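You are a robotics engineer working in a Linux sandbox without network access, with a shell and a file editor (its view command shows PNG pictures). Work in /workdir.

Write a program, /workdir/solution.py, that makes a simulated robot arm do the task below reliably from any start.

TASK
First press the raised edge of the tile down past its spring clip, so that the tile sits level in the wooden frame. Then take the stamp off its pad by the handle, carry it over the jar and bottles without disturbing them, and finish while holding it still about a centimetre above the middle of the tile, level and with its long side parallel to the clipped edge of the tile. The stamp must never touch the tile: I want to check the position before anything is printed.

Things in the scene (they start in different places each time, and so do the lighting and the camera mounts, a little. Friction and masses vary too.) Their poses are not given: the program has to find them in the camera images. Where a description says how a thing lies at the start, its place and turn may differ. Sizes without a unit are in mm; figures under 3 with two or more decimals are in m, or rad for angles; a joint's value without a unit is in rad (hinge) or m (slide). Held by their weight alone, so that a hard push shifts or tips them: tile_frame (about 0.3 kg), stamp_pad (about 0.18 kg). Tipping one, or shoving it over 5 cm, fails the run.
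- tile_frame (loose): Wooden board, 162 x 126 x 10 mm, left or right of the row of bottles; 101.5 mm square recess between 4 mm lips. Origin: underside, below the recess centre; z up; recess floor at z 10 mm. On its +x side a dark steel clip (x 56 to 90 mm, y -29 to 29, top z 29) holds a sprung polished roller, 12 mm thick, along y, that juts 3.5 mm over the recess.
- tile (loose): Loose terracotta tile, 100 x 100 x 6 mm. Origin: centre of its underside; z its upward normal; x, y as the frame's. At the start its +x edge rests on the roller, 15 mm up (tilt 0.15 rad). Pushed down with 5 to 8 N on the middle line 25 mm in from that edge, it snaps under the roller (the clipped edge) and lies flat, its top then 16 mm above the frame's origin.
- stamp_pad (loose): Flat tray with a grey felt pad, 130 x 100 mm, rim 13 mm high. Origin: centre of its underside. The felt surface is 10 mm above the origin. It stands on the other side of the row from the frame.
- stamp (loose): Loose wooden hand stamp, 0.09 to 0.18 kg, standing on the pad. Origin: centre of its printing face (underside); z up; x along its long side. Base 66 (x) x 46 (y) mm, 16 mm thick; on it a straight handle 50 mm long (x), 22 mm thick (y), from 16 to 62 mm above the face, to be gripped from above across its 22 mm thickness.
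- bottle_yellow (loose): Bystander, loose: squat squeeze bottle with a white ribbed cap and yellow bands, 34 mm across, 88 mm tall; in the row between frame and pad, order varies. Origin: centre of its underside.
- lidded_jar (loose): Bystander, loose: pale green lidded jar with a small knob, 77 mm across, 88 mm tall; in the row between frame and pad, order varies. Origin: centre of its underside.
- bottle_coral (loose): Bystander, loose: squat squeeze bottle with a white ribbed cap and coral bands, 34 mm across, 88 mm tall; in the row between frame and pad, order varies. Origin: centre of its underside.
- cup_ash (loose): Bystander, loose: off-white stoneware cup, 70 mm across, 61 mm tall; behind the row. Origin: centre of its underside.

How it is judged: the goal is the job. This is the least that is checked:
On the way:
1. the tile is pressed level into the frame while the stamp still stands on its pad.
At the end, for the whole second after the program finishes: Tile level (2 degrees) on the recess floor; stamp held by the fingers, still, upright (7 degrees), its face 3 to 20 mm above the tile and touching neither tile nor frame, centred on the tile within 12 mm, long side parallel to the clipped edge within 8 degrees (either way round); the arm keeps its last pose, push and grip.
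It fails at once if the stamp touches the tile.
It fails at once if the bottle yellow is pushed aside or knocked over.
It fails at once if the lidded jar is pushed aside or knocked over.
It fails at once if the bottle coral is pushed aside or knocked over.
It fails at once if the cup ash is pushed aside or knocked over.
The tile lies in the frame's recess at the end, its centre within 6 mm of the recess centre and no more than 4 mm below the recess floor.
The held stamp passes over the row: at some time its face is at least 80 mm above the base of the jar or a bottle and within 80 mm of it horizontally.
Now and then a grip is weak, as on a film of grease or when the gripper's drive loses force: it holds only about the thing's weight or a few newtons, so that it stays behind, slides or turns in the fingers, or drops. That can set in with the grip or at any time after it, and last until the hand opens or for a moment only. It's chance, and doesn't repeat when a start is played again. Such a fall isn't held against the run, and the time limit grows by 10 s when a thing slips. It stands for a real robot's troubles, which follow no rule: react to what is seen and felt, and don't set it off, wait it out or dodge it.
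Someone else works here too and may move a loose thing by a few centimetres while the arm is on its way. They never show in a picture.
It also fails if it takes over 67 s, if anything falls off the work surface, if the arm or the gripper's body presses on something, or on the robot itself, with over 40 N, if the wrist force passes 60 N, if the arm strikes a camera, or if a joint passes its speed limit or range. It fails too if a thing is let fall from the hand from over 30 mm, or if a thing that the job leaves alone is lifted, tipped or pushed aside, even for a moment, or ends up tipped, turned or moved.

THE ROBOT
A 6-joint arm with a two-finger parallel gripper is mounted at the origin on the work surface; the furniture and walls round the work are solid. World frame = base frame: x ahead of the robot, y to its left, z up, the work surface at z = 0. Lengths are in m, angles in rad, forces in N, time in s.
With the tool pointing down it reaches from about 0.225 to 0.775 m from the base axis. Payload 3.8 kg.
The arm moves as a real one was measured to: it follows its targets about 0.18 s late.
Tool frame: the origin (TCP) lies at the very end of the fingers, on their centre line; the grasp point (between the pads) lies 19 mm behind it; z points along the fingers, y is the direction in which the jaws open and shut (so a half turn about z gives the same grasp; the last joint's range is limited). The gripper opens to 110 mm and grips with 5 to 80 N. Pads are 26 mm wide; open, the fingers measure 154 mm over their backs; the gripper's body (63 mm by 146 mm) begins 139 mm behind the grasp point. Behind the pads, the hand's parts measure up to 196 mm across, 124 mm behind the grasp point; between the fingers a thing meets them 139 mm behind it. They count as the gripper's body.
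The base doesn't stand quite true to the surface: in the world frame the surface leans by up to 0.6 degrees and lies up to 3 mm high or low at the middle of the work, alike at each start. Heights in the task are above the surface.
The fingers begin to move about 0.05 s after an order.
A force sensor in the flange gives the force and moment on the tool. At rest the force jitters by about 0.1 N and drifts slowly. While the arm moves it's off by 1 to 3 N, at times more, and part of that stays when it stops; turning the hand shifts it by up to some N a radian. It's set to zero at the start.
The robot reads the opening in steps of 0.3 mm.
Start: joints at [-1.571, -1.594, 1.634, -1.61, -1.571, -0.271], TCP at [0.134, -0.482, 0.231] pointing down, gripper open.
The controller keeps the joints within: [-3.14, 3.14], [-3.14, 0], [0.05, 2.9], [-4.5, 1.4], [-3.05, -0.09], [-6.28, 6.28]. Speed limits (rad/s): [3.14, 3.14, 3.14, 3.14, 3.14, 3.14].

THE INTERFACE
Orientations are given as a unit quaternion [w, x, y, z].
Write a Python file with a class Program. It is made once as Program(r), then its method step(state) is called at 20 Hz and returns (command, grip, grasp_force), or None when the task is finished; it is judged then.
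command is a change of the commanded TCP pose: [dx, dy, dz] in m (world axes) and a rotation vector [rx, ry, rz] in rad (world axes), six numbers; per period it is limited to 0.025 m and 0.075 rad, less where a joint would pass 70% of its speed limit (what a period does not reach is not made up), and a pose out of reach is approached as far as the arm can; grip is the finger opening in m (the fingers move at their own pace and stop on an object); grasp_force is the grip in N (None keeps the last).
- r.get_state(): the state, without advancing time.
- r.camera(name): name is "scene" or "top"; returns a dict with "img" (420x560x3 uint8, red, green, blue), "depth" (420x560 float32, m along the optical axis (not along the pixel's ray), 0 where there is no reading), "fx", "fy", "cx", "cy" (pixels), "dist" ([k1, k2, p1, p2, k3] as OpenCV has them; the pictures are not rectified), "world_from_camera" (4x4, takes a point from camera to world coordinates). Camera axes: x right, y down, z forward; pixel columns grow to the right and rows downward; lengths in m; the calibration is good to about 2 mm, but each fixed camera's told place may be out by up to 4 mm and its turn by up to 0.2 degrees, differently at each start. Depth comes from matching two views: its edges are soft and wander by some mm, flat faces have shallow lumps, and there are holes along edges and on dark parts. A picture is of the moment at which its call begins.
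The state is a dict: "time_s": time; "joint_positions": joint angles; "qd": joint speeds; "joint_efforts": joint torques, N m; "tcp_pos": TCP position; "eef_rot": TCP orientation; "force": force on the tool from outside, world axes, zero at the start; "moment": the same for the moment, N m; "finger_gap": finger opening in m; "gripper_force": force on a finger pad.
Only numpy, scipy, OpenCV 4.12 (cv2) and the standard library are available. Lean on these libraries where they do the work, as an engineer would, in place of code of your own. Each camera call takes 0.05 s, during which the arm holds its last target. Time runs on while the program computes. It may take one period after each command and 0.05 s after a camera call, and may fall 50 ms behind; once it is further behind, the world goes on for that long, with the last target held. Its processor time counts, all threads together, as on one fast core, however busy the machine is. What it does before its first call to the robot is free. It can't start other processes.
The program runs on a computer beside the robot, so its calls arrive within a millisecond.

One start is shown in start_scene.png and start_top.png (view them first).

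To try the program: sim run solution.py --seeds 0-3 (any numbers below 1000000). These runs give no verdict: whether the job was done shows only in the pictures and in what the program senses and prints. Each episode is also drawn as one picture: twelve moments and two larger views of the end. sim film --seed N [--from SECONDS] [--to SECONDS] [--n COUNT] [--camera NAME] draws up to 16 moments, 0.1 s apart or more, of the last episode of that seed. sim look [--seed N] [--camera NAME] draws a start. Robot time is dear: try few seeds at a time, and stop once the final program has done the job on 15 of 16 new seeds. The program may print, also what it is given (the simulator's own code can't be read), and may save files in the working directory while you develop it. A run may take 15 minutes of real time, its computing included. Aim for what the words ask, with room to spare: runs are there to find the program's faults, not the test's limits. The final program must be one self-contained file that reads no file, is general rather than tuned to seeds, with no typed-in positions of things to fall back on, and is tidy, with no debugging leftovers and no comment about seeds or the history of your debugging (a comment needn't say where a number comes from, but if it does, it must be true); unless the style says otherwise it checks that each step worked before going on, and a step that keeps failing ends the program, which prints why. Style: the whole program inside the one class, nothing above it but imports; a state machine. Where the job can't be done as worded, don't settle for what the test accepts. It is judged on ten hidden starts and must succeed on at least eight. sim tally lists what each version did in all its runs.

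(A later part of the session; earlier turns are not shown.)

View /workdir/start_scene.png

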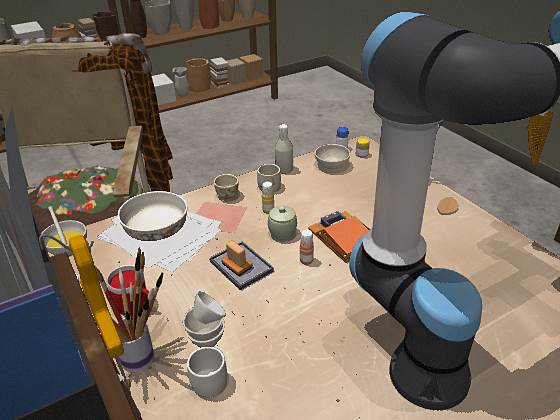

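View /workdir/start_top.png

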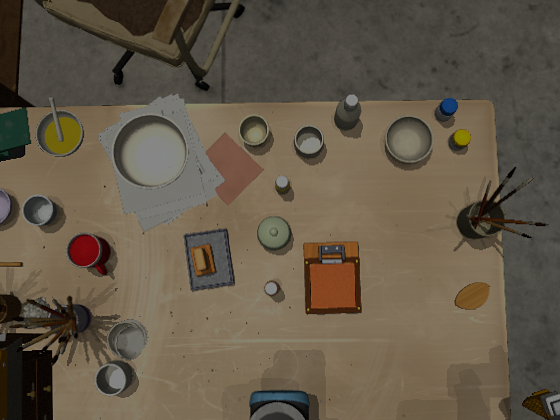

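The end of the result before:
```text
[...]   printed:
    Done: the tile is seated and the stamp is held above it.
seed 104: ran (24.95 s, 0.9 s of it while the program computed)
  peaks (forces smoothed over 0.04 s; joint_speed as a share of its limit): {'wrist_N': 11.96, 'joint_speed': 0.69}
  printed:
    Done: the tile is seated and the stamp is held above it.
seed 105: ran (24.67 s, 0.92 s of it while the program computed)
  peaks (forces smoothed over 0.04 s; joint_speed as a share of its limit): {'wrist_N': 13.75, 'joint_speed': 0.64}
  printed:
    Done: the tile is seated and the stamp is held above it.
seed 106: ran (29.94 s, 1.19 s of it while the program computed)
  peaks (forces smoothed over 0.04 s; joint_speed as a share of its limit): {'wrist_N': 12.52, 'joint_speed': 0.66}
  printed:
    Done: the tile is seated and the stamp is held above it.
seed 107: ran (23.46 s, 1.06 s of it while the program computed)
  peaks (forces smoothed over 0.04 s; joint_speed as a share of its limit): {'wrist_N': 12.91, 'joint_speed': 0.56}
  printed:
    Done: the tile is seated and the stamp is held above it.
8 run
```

```bash
cd /workdir; sim film --seed 101 --from 13.5 --to 30 --n 12; ls -t pics | head -1 | xargs -I{} cp pics/{} b.png
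sim run solution.py --seeds 108-115 | grep -v drawn
python3 - <<'E'
import cv2,glob,numpy as np
T=[];S=[]
for s in range(100,116):
    im=cv2.imread(glob.glob(f'pics/film_*_{s}.png')[0])
    for L,c in((T,im[810:1070,140:490]),(S,im[810:1070,740:1090])):
        c=cv2.resize(c,None,fx=1.45,fy=1.45,interpolation=cv2.INTER_CUBIC);cv2.putText(c,str(s),(5,25),0,.8,(255,0,0),2);L.append(c)
for n,X in(('a',T),('c',S)): cv2.imwrite(n+'.png',np.vstack([np.hstack(X[k:k+4]) for k in range(0,16,4)]))
E
```

View /workdir/b.png

View /workdir/a.png

View /workdir/c.png

```text
picture: /workdir/pics/part_1_101.png
seed 108: ran (25.24 s, 0.94 s of it while the program computed)
  peaks (forces smoothed over 0.04 s; joint_speed as a share of its limit): {'wrist_N': 11.29, 'joint_speed': 0.58}
  printed:
    Done: the tile is seated and the stamp is held above it.
seed 109: ran (25.46 s, 0.91 s of it while the program computed)
  peaks (forces smoothed over 0.04 s; joint_speed as a share of its limit): {'wrist_N': 12.17, 'joint_speed': 0.61}
  printed:
    Done: the tile is seated and the stamp is held above it.
seed 110: ran (28.94 s, 1.24 s of it while the program computed)
  peaks (forces smoothed over 0.04 s; joint_speed as a share of its limit): {'wrist_N': 14.35, 'joint_speed': 0.62}
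  printed:
    Done: the tile is seated and the stamp is held above it.
seed 111: ran (25.24 s, 1.04 s of it while the program computed)
  peaks (forces smoothed over 0.04 s; joint_speed as a share of its limit): {'wrist_N': 11.97, 'joint_speed': 0.56}
  printed:
    Done: the tile is seated and the stamp is held above it.
seed 112: ran (25.32 s, 0.92 s of it while the program computed)
  peaks (forces smoothed over 0.04 s; joint_speed as a share of its limit): {'wrist_N': 12.15, 'joint_speed': 0.68}
  printed:
    Done: the tile is seated and the stamp is held above it.
seed 113: stopped at 67.00 s: out of time (67.0 s, 1.05 s of it while the program computed)
  peaks (forces smoothed over 0.04 s; joint_speed as a share of its limit): {'wrist_N': 12.2, 'joint_speed': 0.58}
  printed:
    21.0 s: the stamp slipped on the way; next: put_back
    39.0 s: the stamp slipped on the way; next: put_back
    57.0 s: the stamp slipped on the way; next: put_back
seed 114: ran (23.25 s, 0.9 s of it while the program computed)
  peaks (forces smoothed over 0.04 s; joint_speed as a share of its limit): {'wrist_N': 13.08, 'joint_speed': 0.56}
  printed:
    Done: the tile is seated and the stamp is held above it.
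seed 115: ran (25.22 s, 0.92 s of it while the program computed)
  peaks (forces smoothed over 0.04 s; joint_speed as a share of its limit): {'wrist_N': 12.05, 'joint_speed': 0.69}
  printed:
    Done: the tile is seated and the stamp is held above it.
8 run
```

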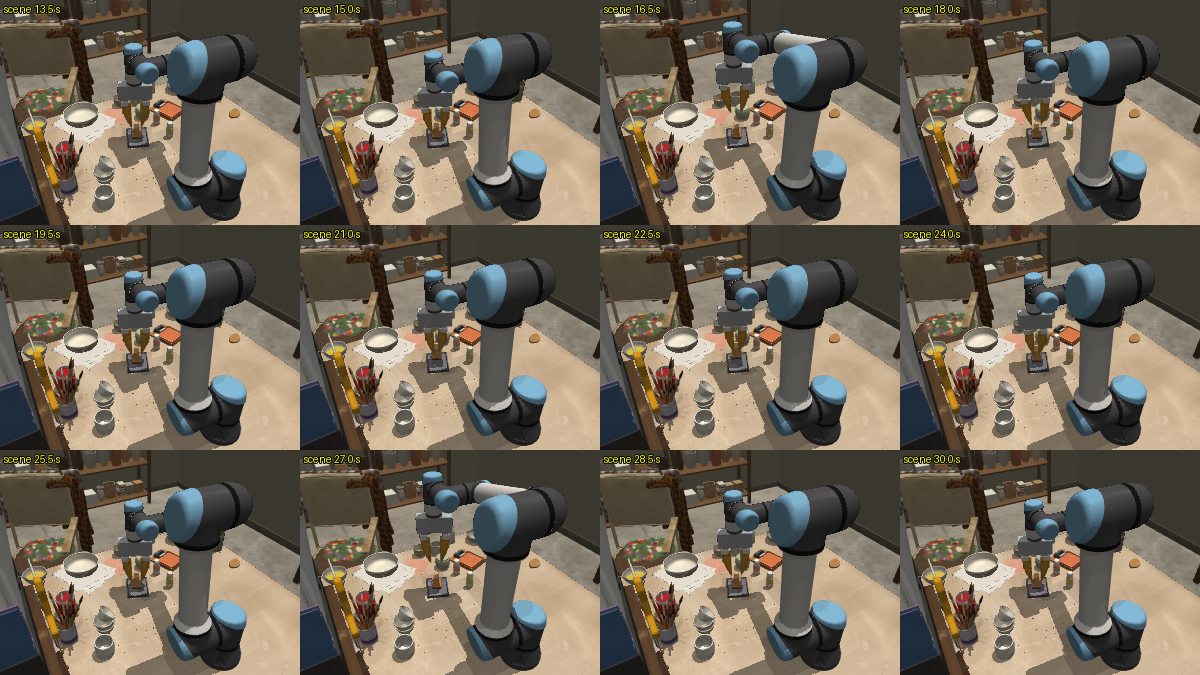

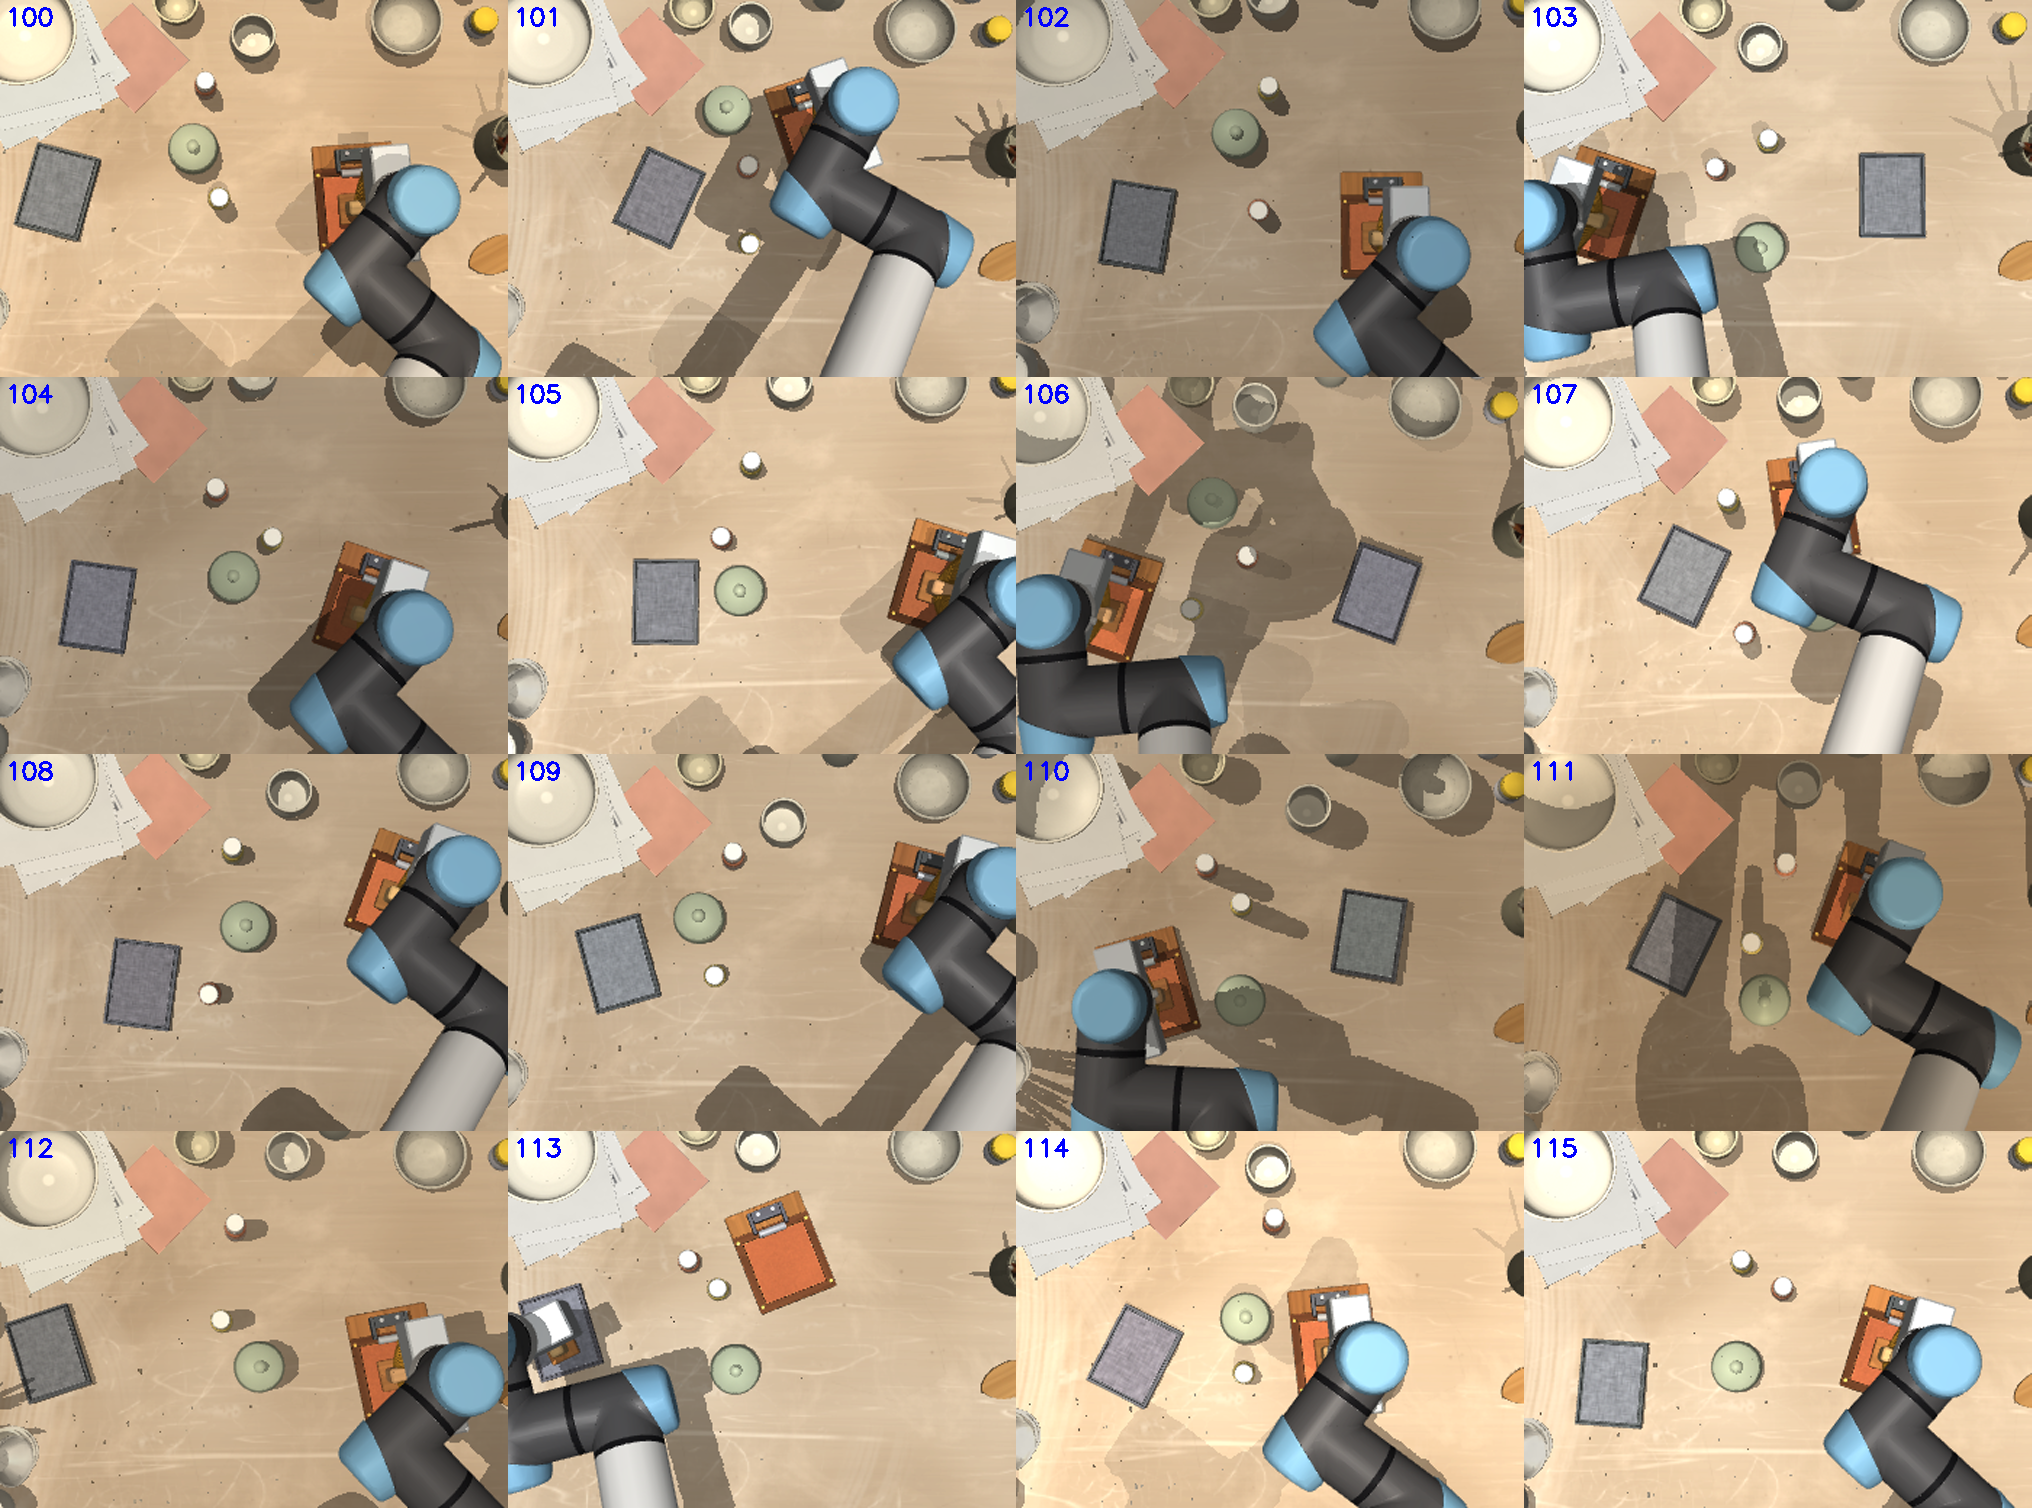

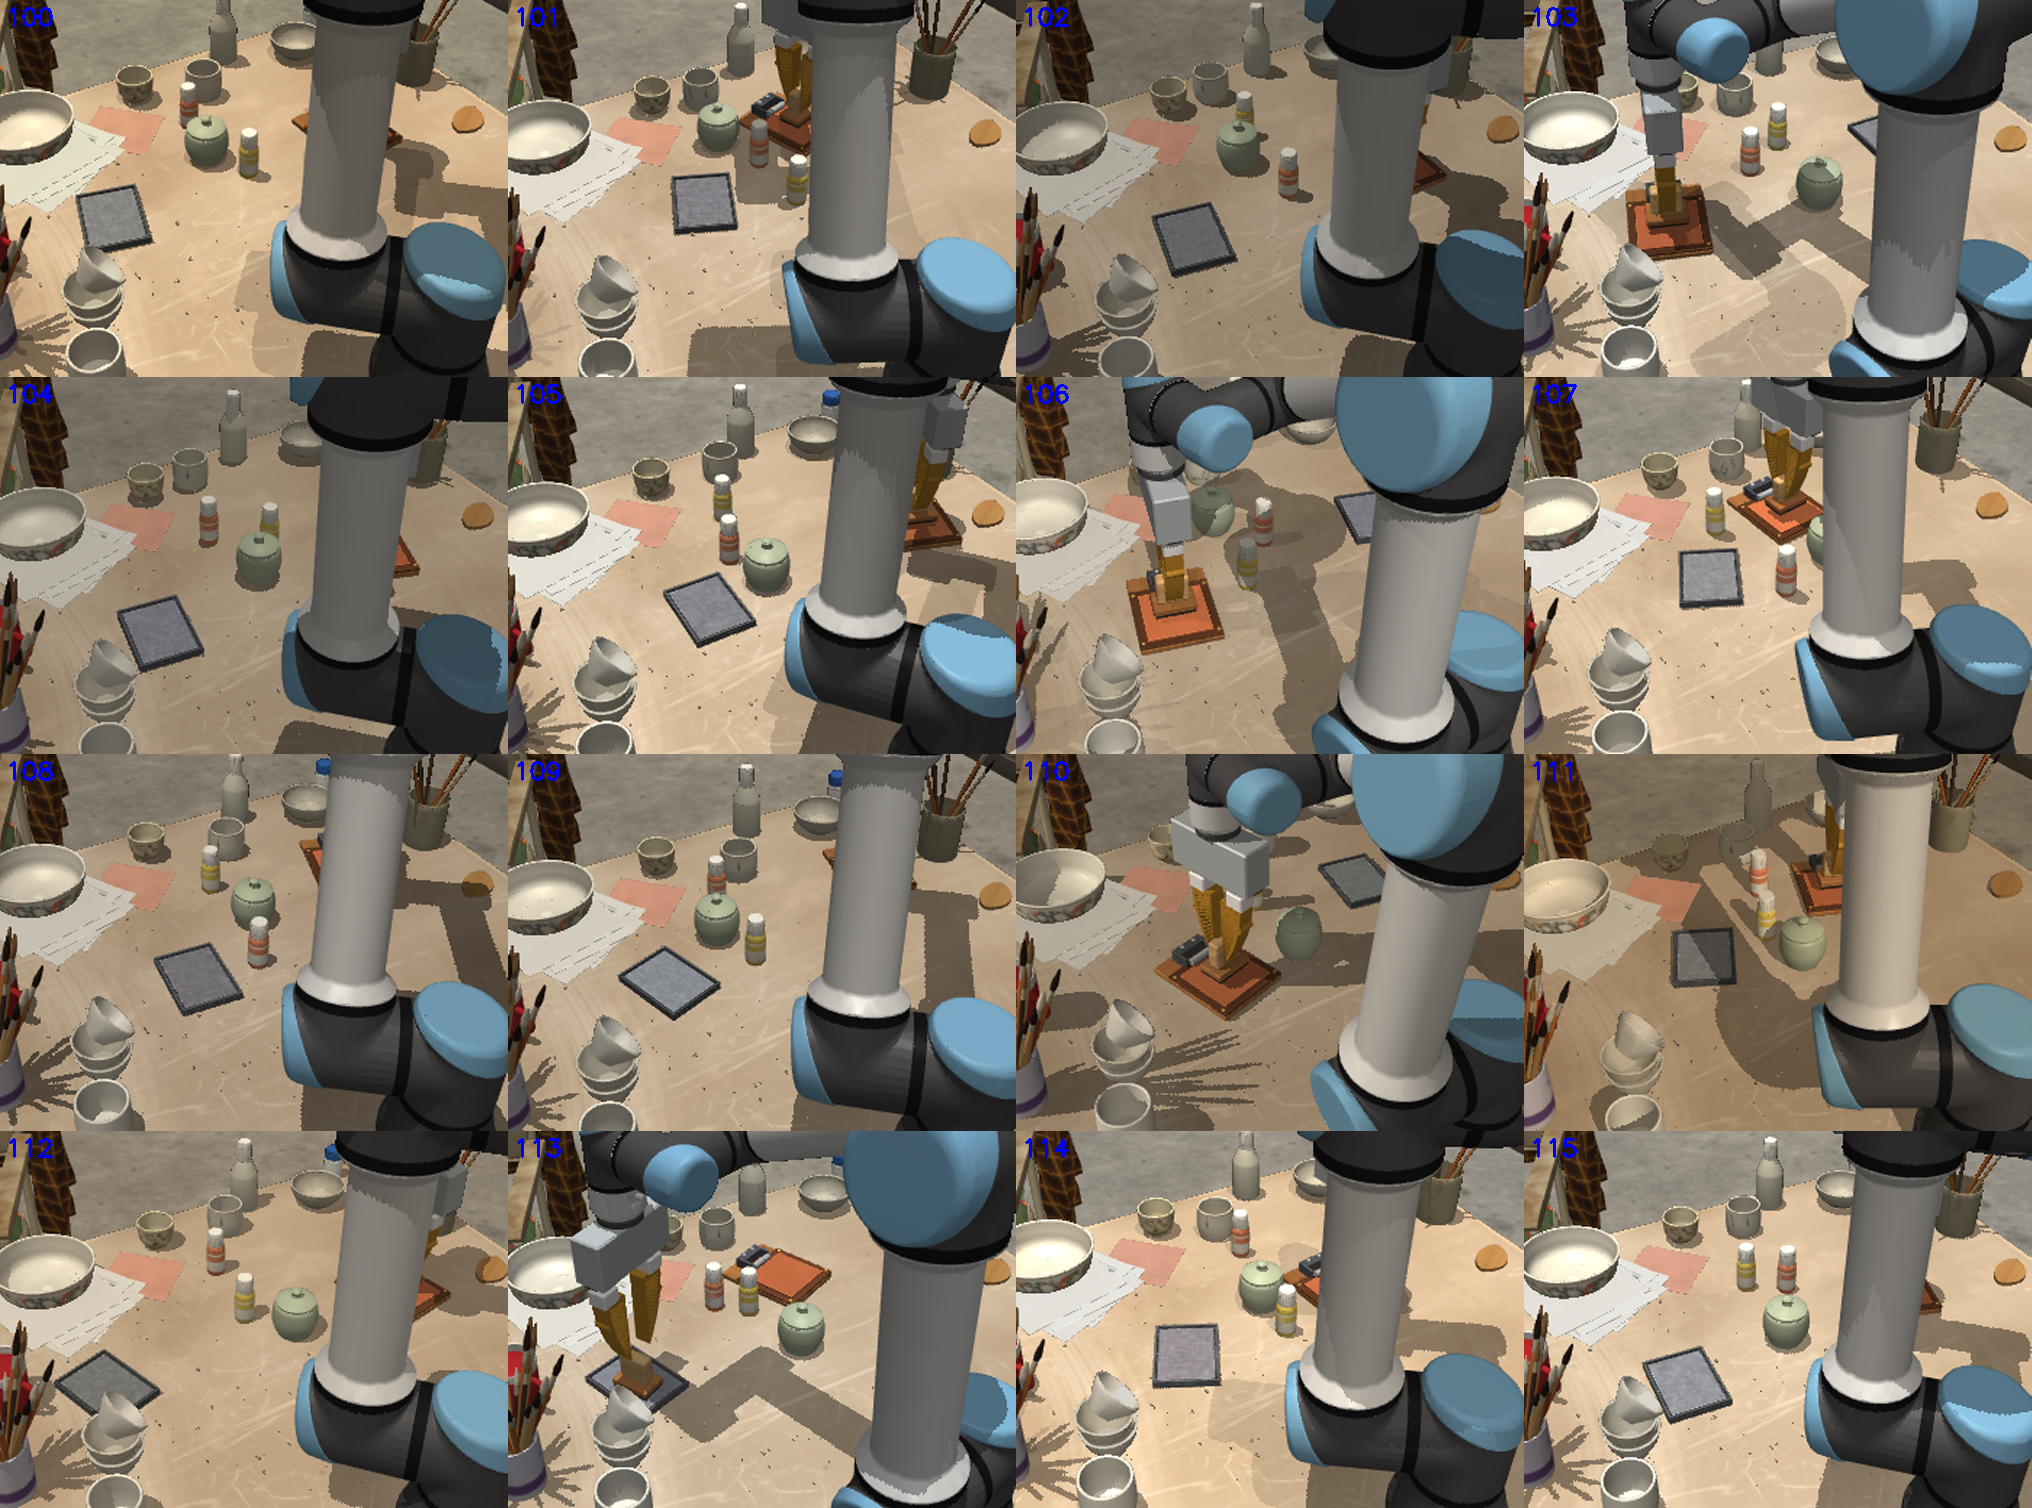

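```bash
cd /workdir; sim film --seed 113 --from 18 --to 21 --n 4; ls -t pics | head -1 | xargs -I{} cp pics/{} b.png
python3 -c "
import cv2;im=cv2.imread('b.png');print(im.shape);cv2.imwrite('b.png',cv2.resize(im,None,fx=1.7,fy=1.7,interpolation=cv2.INTER_CUBIC))"
sim tally | tail -30; mkdir -p dev; mv probe.py proto.py cal.py dev.py devtail.py inj.py test_inj.py lib.py off.py ed.py v.py v2.py log0 log1 a.png c.png dev/; rm -rf data __pycache__; grep -niE "seed|pickle|open\(" solution.py; ls
```

View /workdir/b.png

```text
picture: /workdir/pics/part_2_113.png
(900, 1200, 3)
version 1, probe.py: 8 runs, on seeds 0-7; peak wrist force 0 N, highest fall 0 mm, largest shift of a thing to be left alone 0 mm
version 2, proto.py: 3 runs, on seeds 0-1,7; peak wrist force 25 N, highest fall 0 mm, largest shift of a thing to be left alone 6 mm
version 3, cal.py: 1 runs, on seeds 2; peak wrist force 2 N, highest fall 0 mm, largest shift of a thing to be left alone 0 mm
version 4, dev.py: 4 runs, on seeds 2-5; peak wrist force 13 N, highest fall 0 mm, largest shift of a thing to be left alone 1 mm
version 5, dev.py: 8 runs, on seeds 8-15; peak wrist force 13 N, highest fall 0 mm, largest shift of a thing to be left alone 2 mm
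version 6, test_inj.py: 1 runs, on seeds 16; peak wrist force 15 N, highest fall 0 mm, largest shift of a thing to be left alone 2 mm
version 7, test_inj.py: 1 runs, on seeds 17; peak wrist force 13 N, highest fall 0 mm, largest shift of a thing to be left alone 0 mm
version 8, test_inj.py: 1 runs, on seeds 18; peak wrist force 12 N, highest fall 99 mm, largest shift of a thing to be left alone 13 mm
version 9, test_inj.py: 1 runs, on seeds 19; peak wrist force 15 N, highest fall 2 mm, largest shift of a thing to be left alone 1 mm
version 10, solution.py as it stands: 16 runs, on seeds 100-115; peak wrist force 19 N, highest fall 0 mm, largest shift of a thing to be left alone 2 mm
b.png
dev
pics
solution.py
start_scene.png
start_top.png
```

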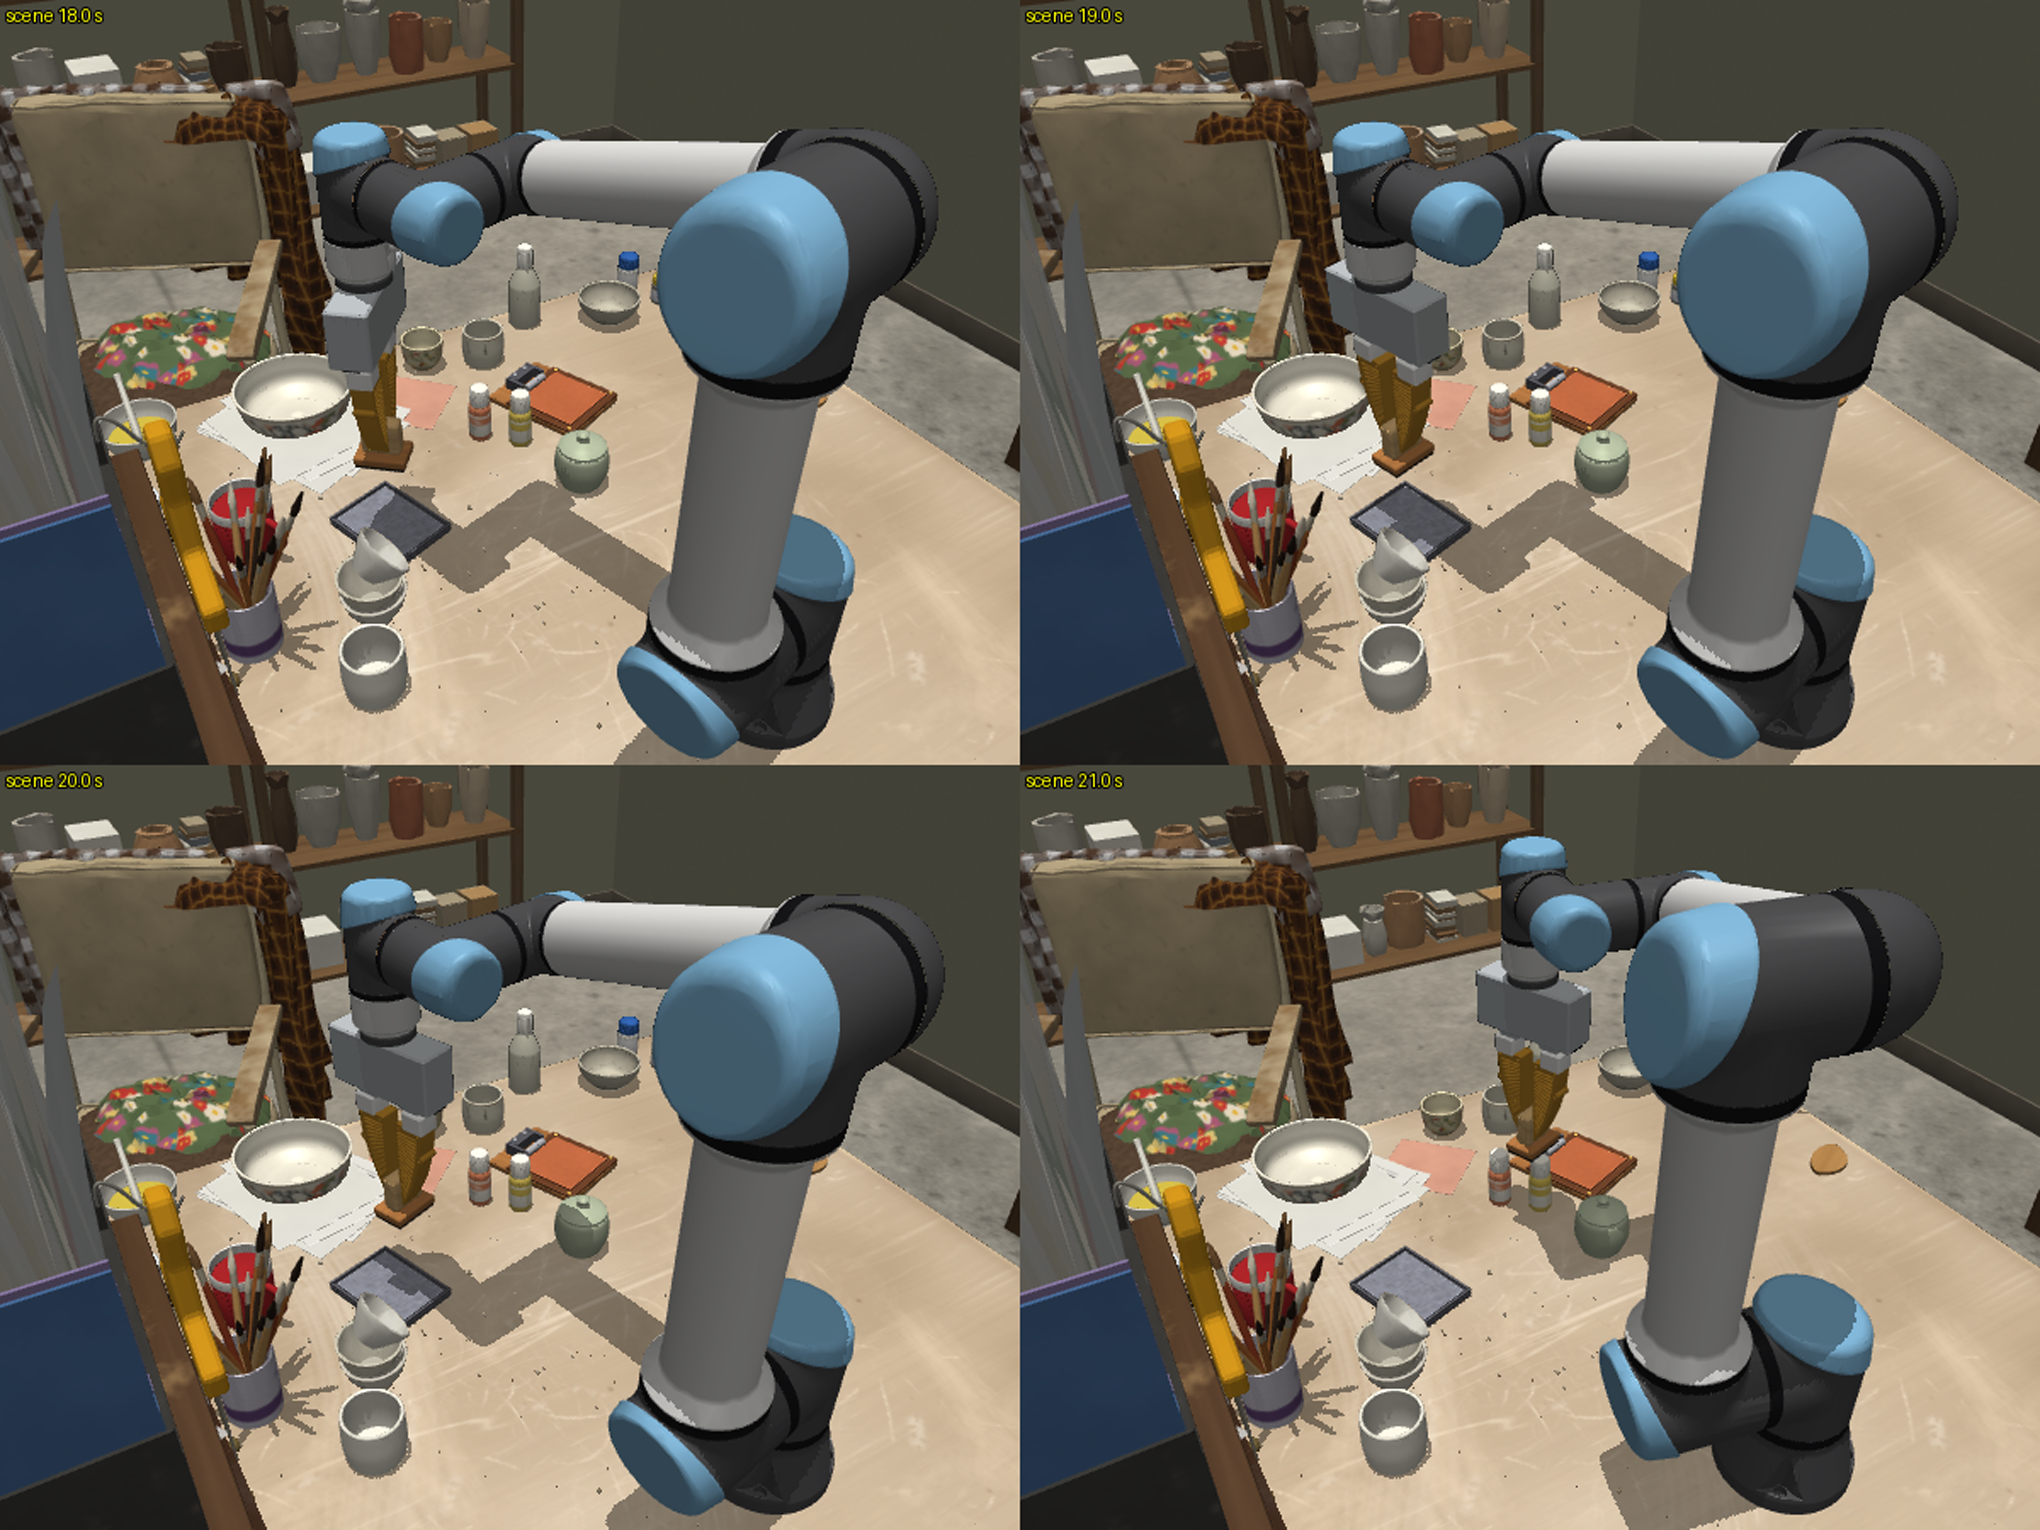

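```bash
cd /workdir; mv b.png dev/; for s in 0 1 7 18 $(seq 100 115); do f=$(sim film --seed $s --n 2 --camera top | grep -o '/workdir.*png'); cp $f dev/ends_$s.png; done
python3 - <<'E'
import cv2,numpy as np
X=[]
for s in [0,1,7,18,*range(100,116)]:
    im=cv2.imread(f'dev/ends_{s}.png');w=im.shape[1]//2;a,b=im[:,:w],im[:,w:]
    d=cv2.addWeighted(cv2.absdiff(a,b),4,a,.2,0)[90:400,30:540];cv2.putText(d,str(s),(5,25),0,.8,(0,255,0),2);X.append(d)
print(im.shape);cv2.imwrite('dev/diff.png',np.vstack([np.hstack(X[k:k+4]) for k in range(0,20,4)]))
E
```

View /workdir/dev/diff.png

```text
(450, 1200, 3)
```

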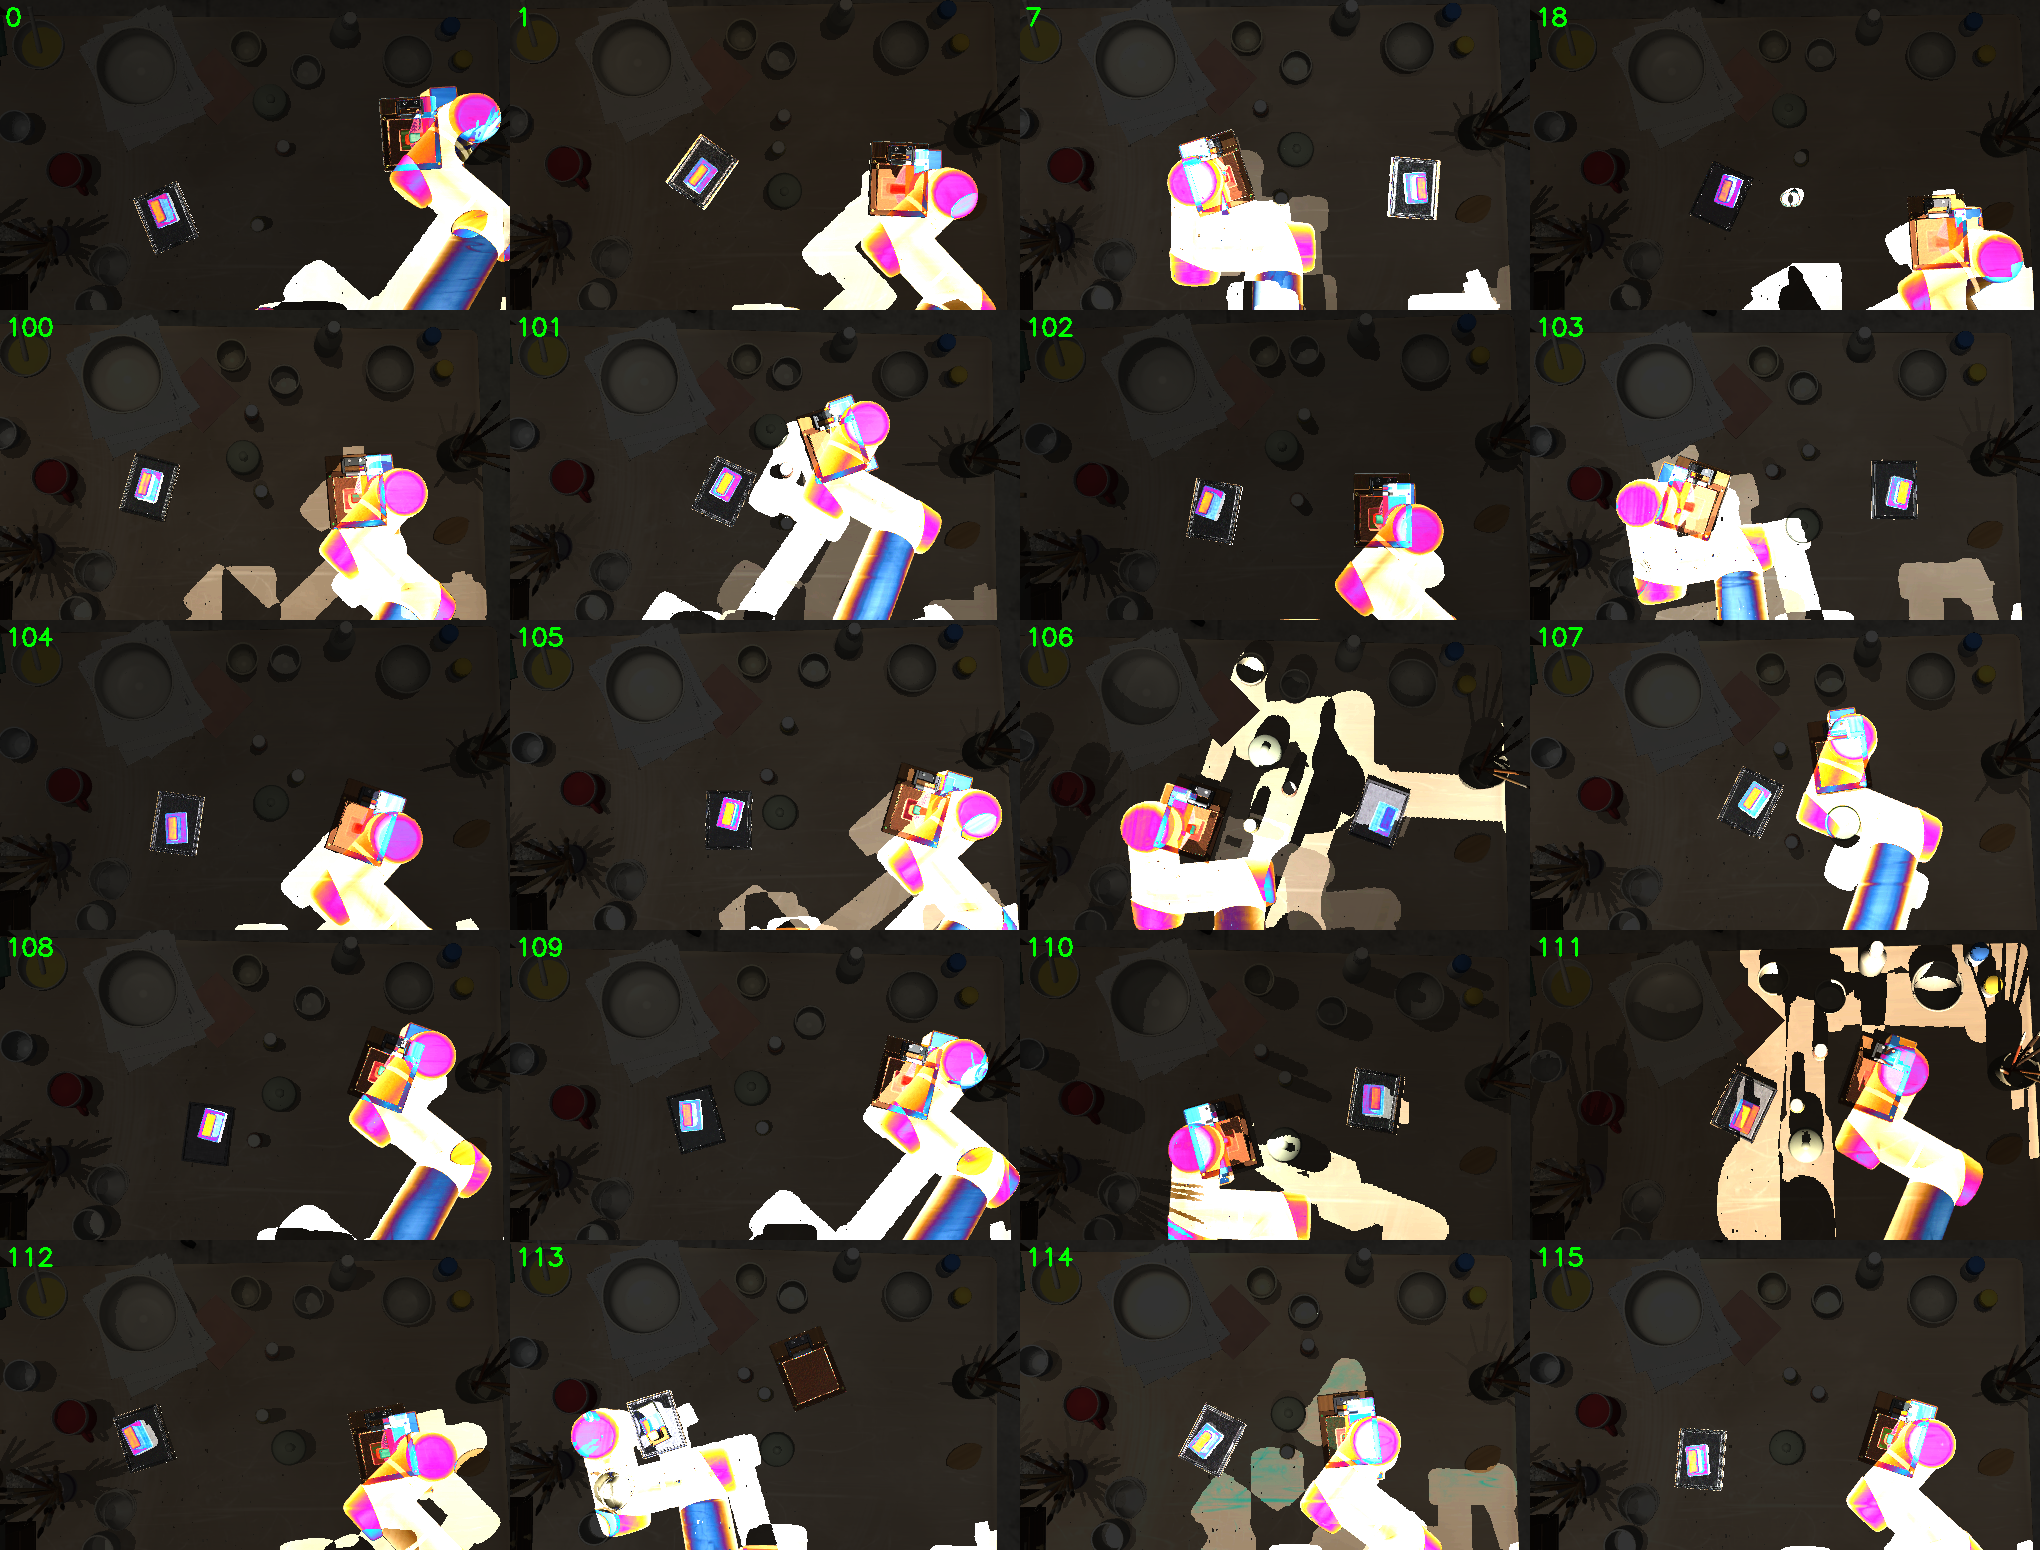

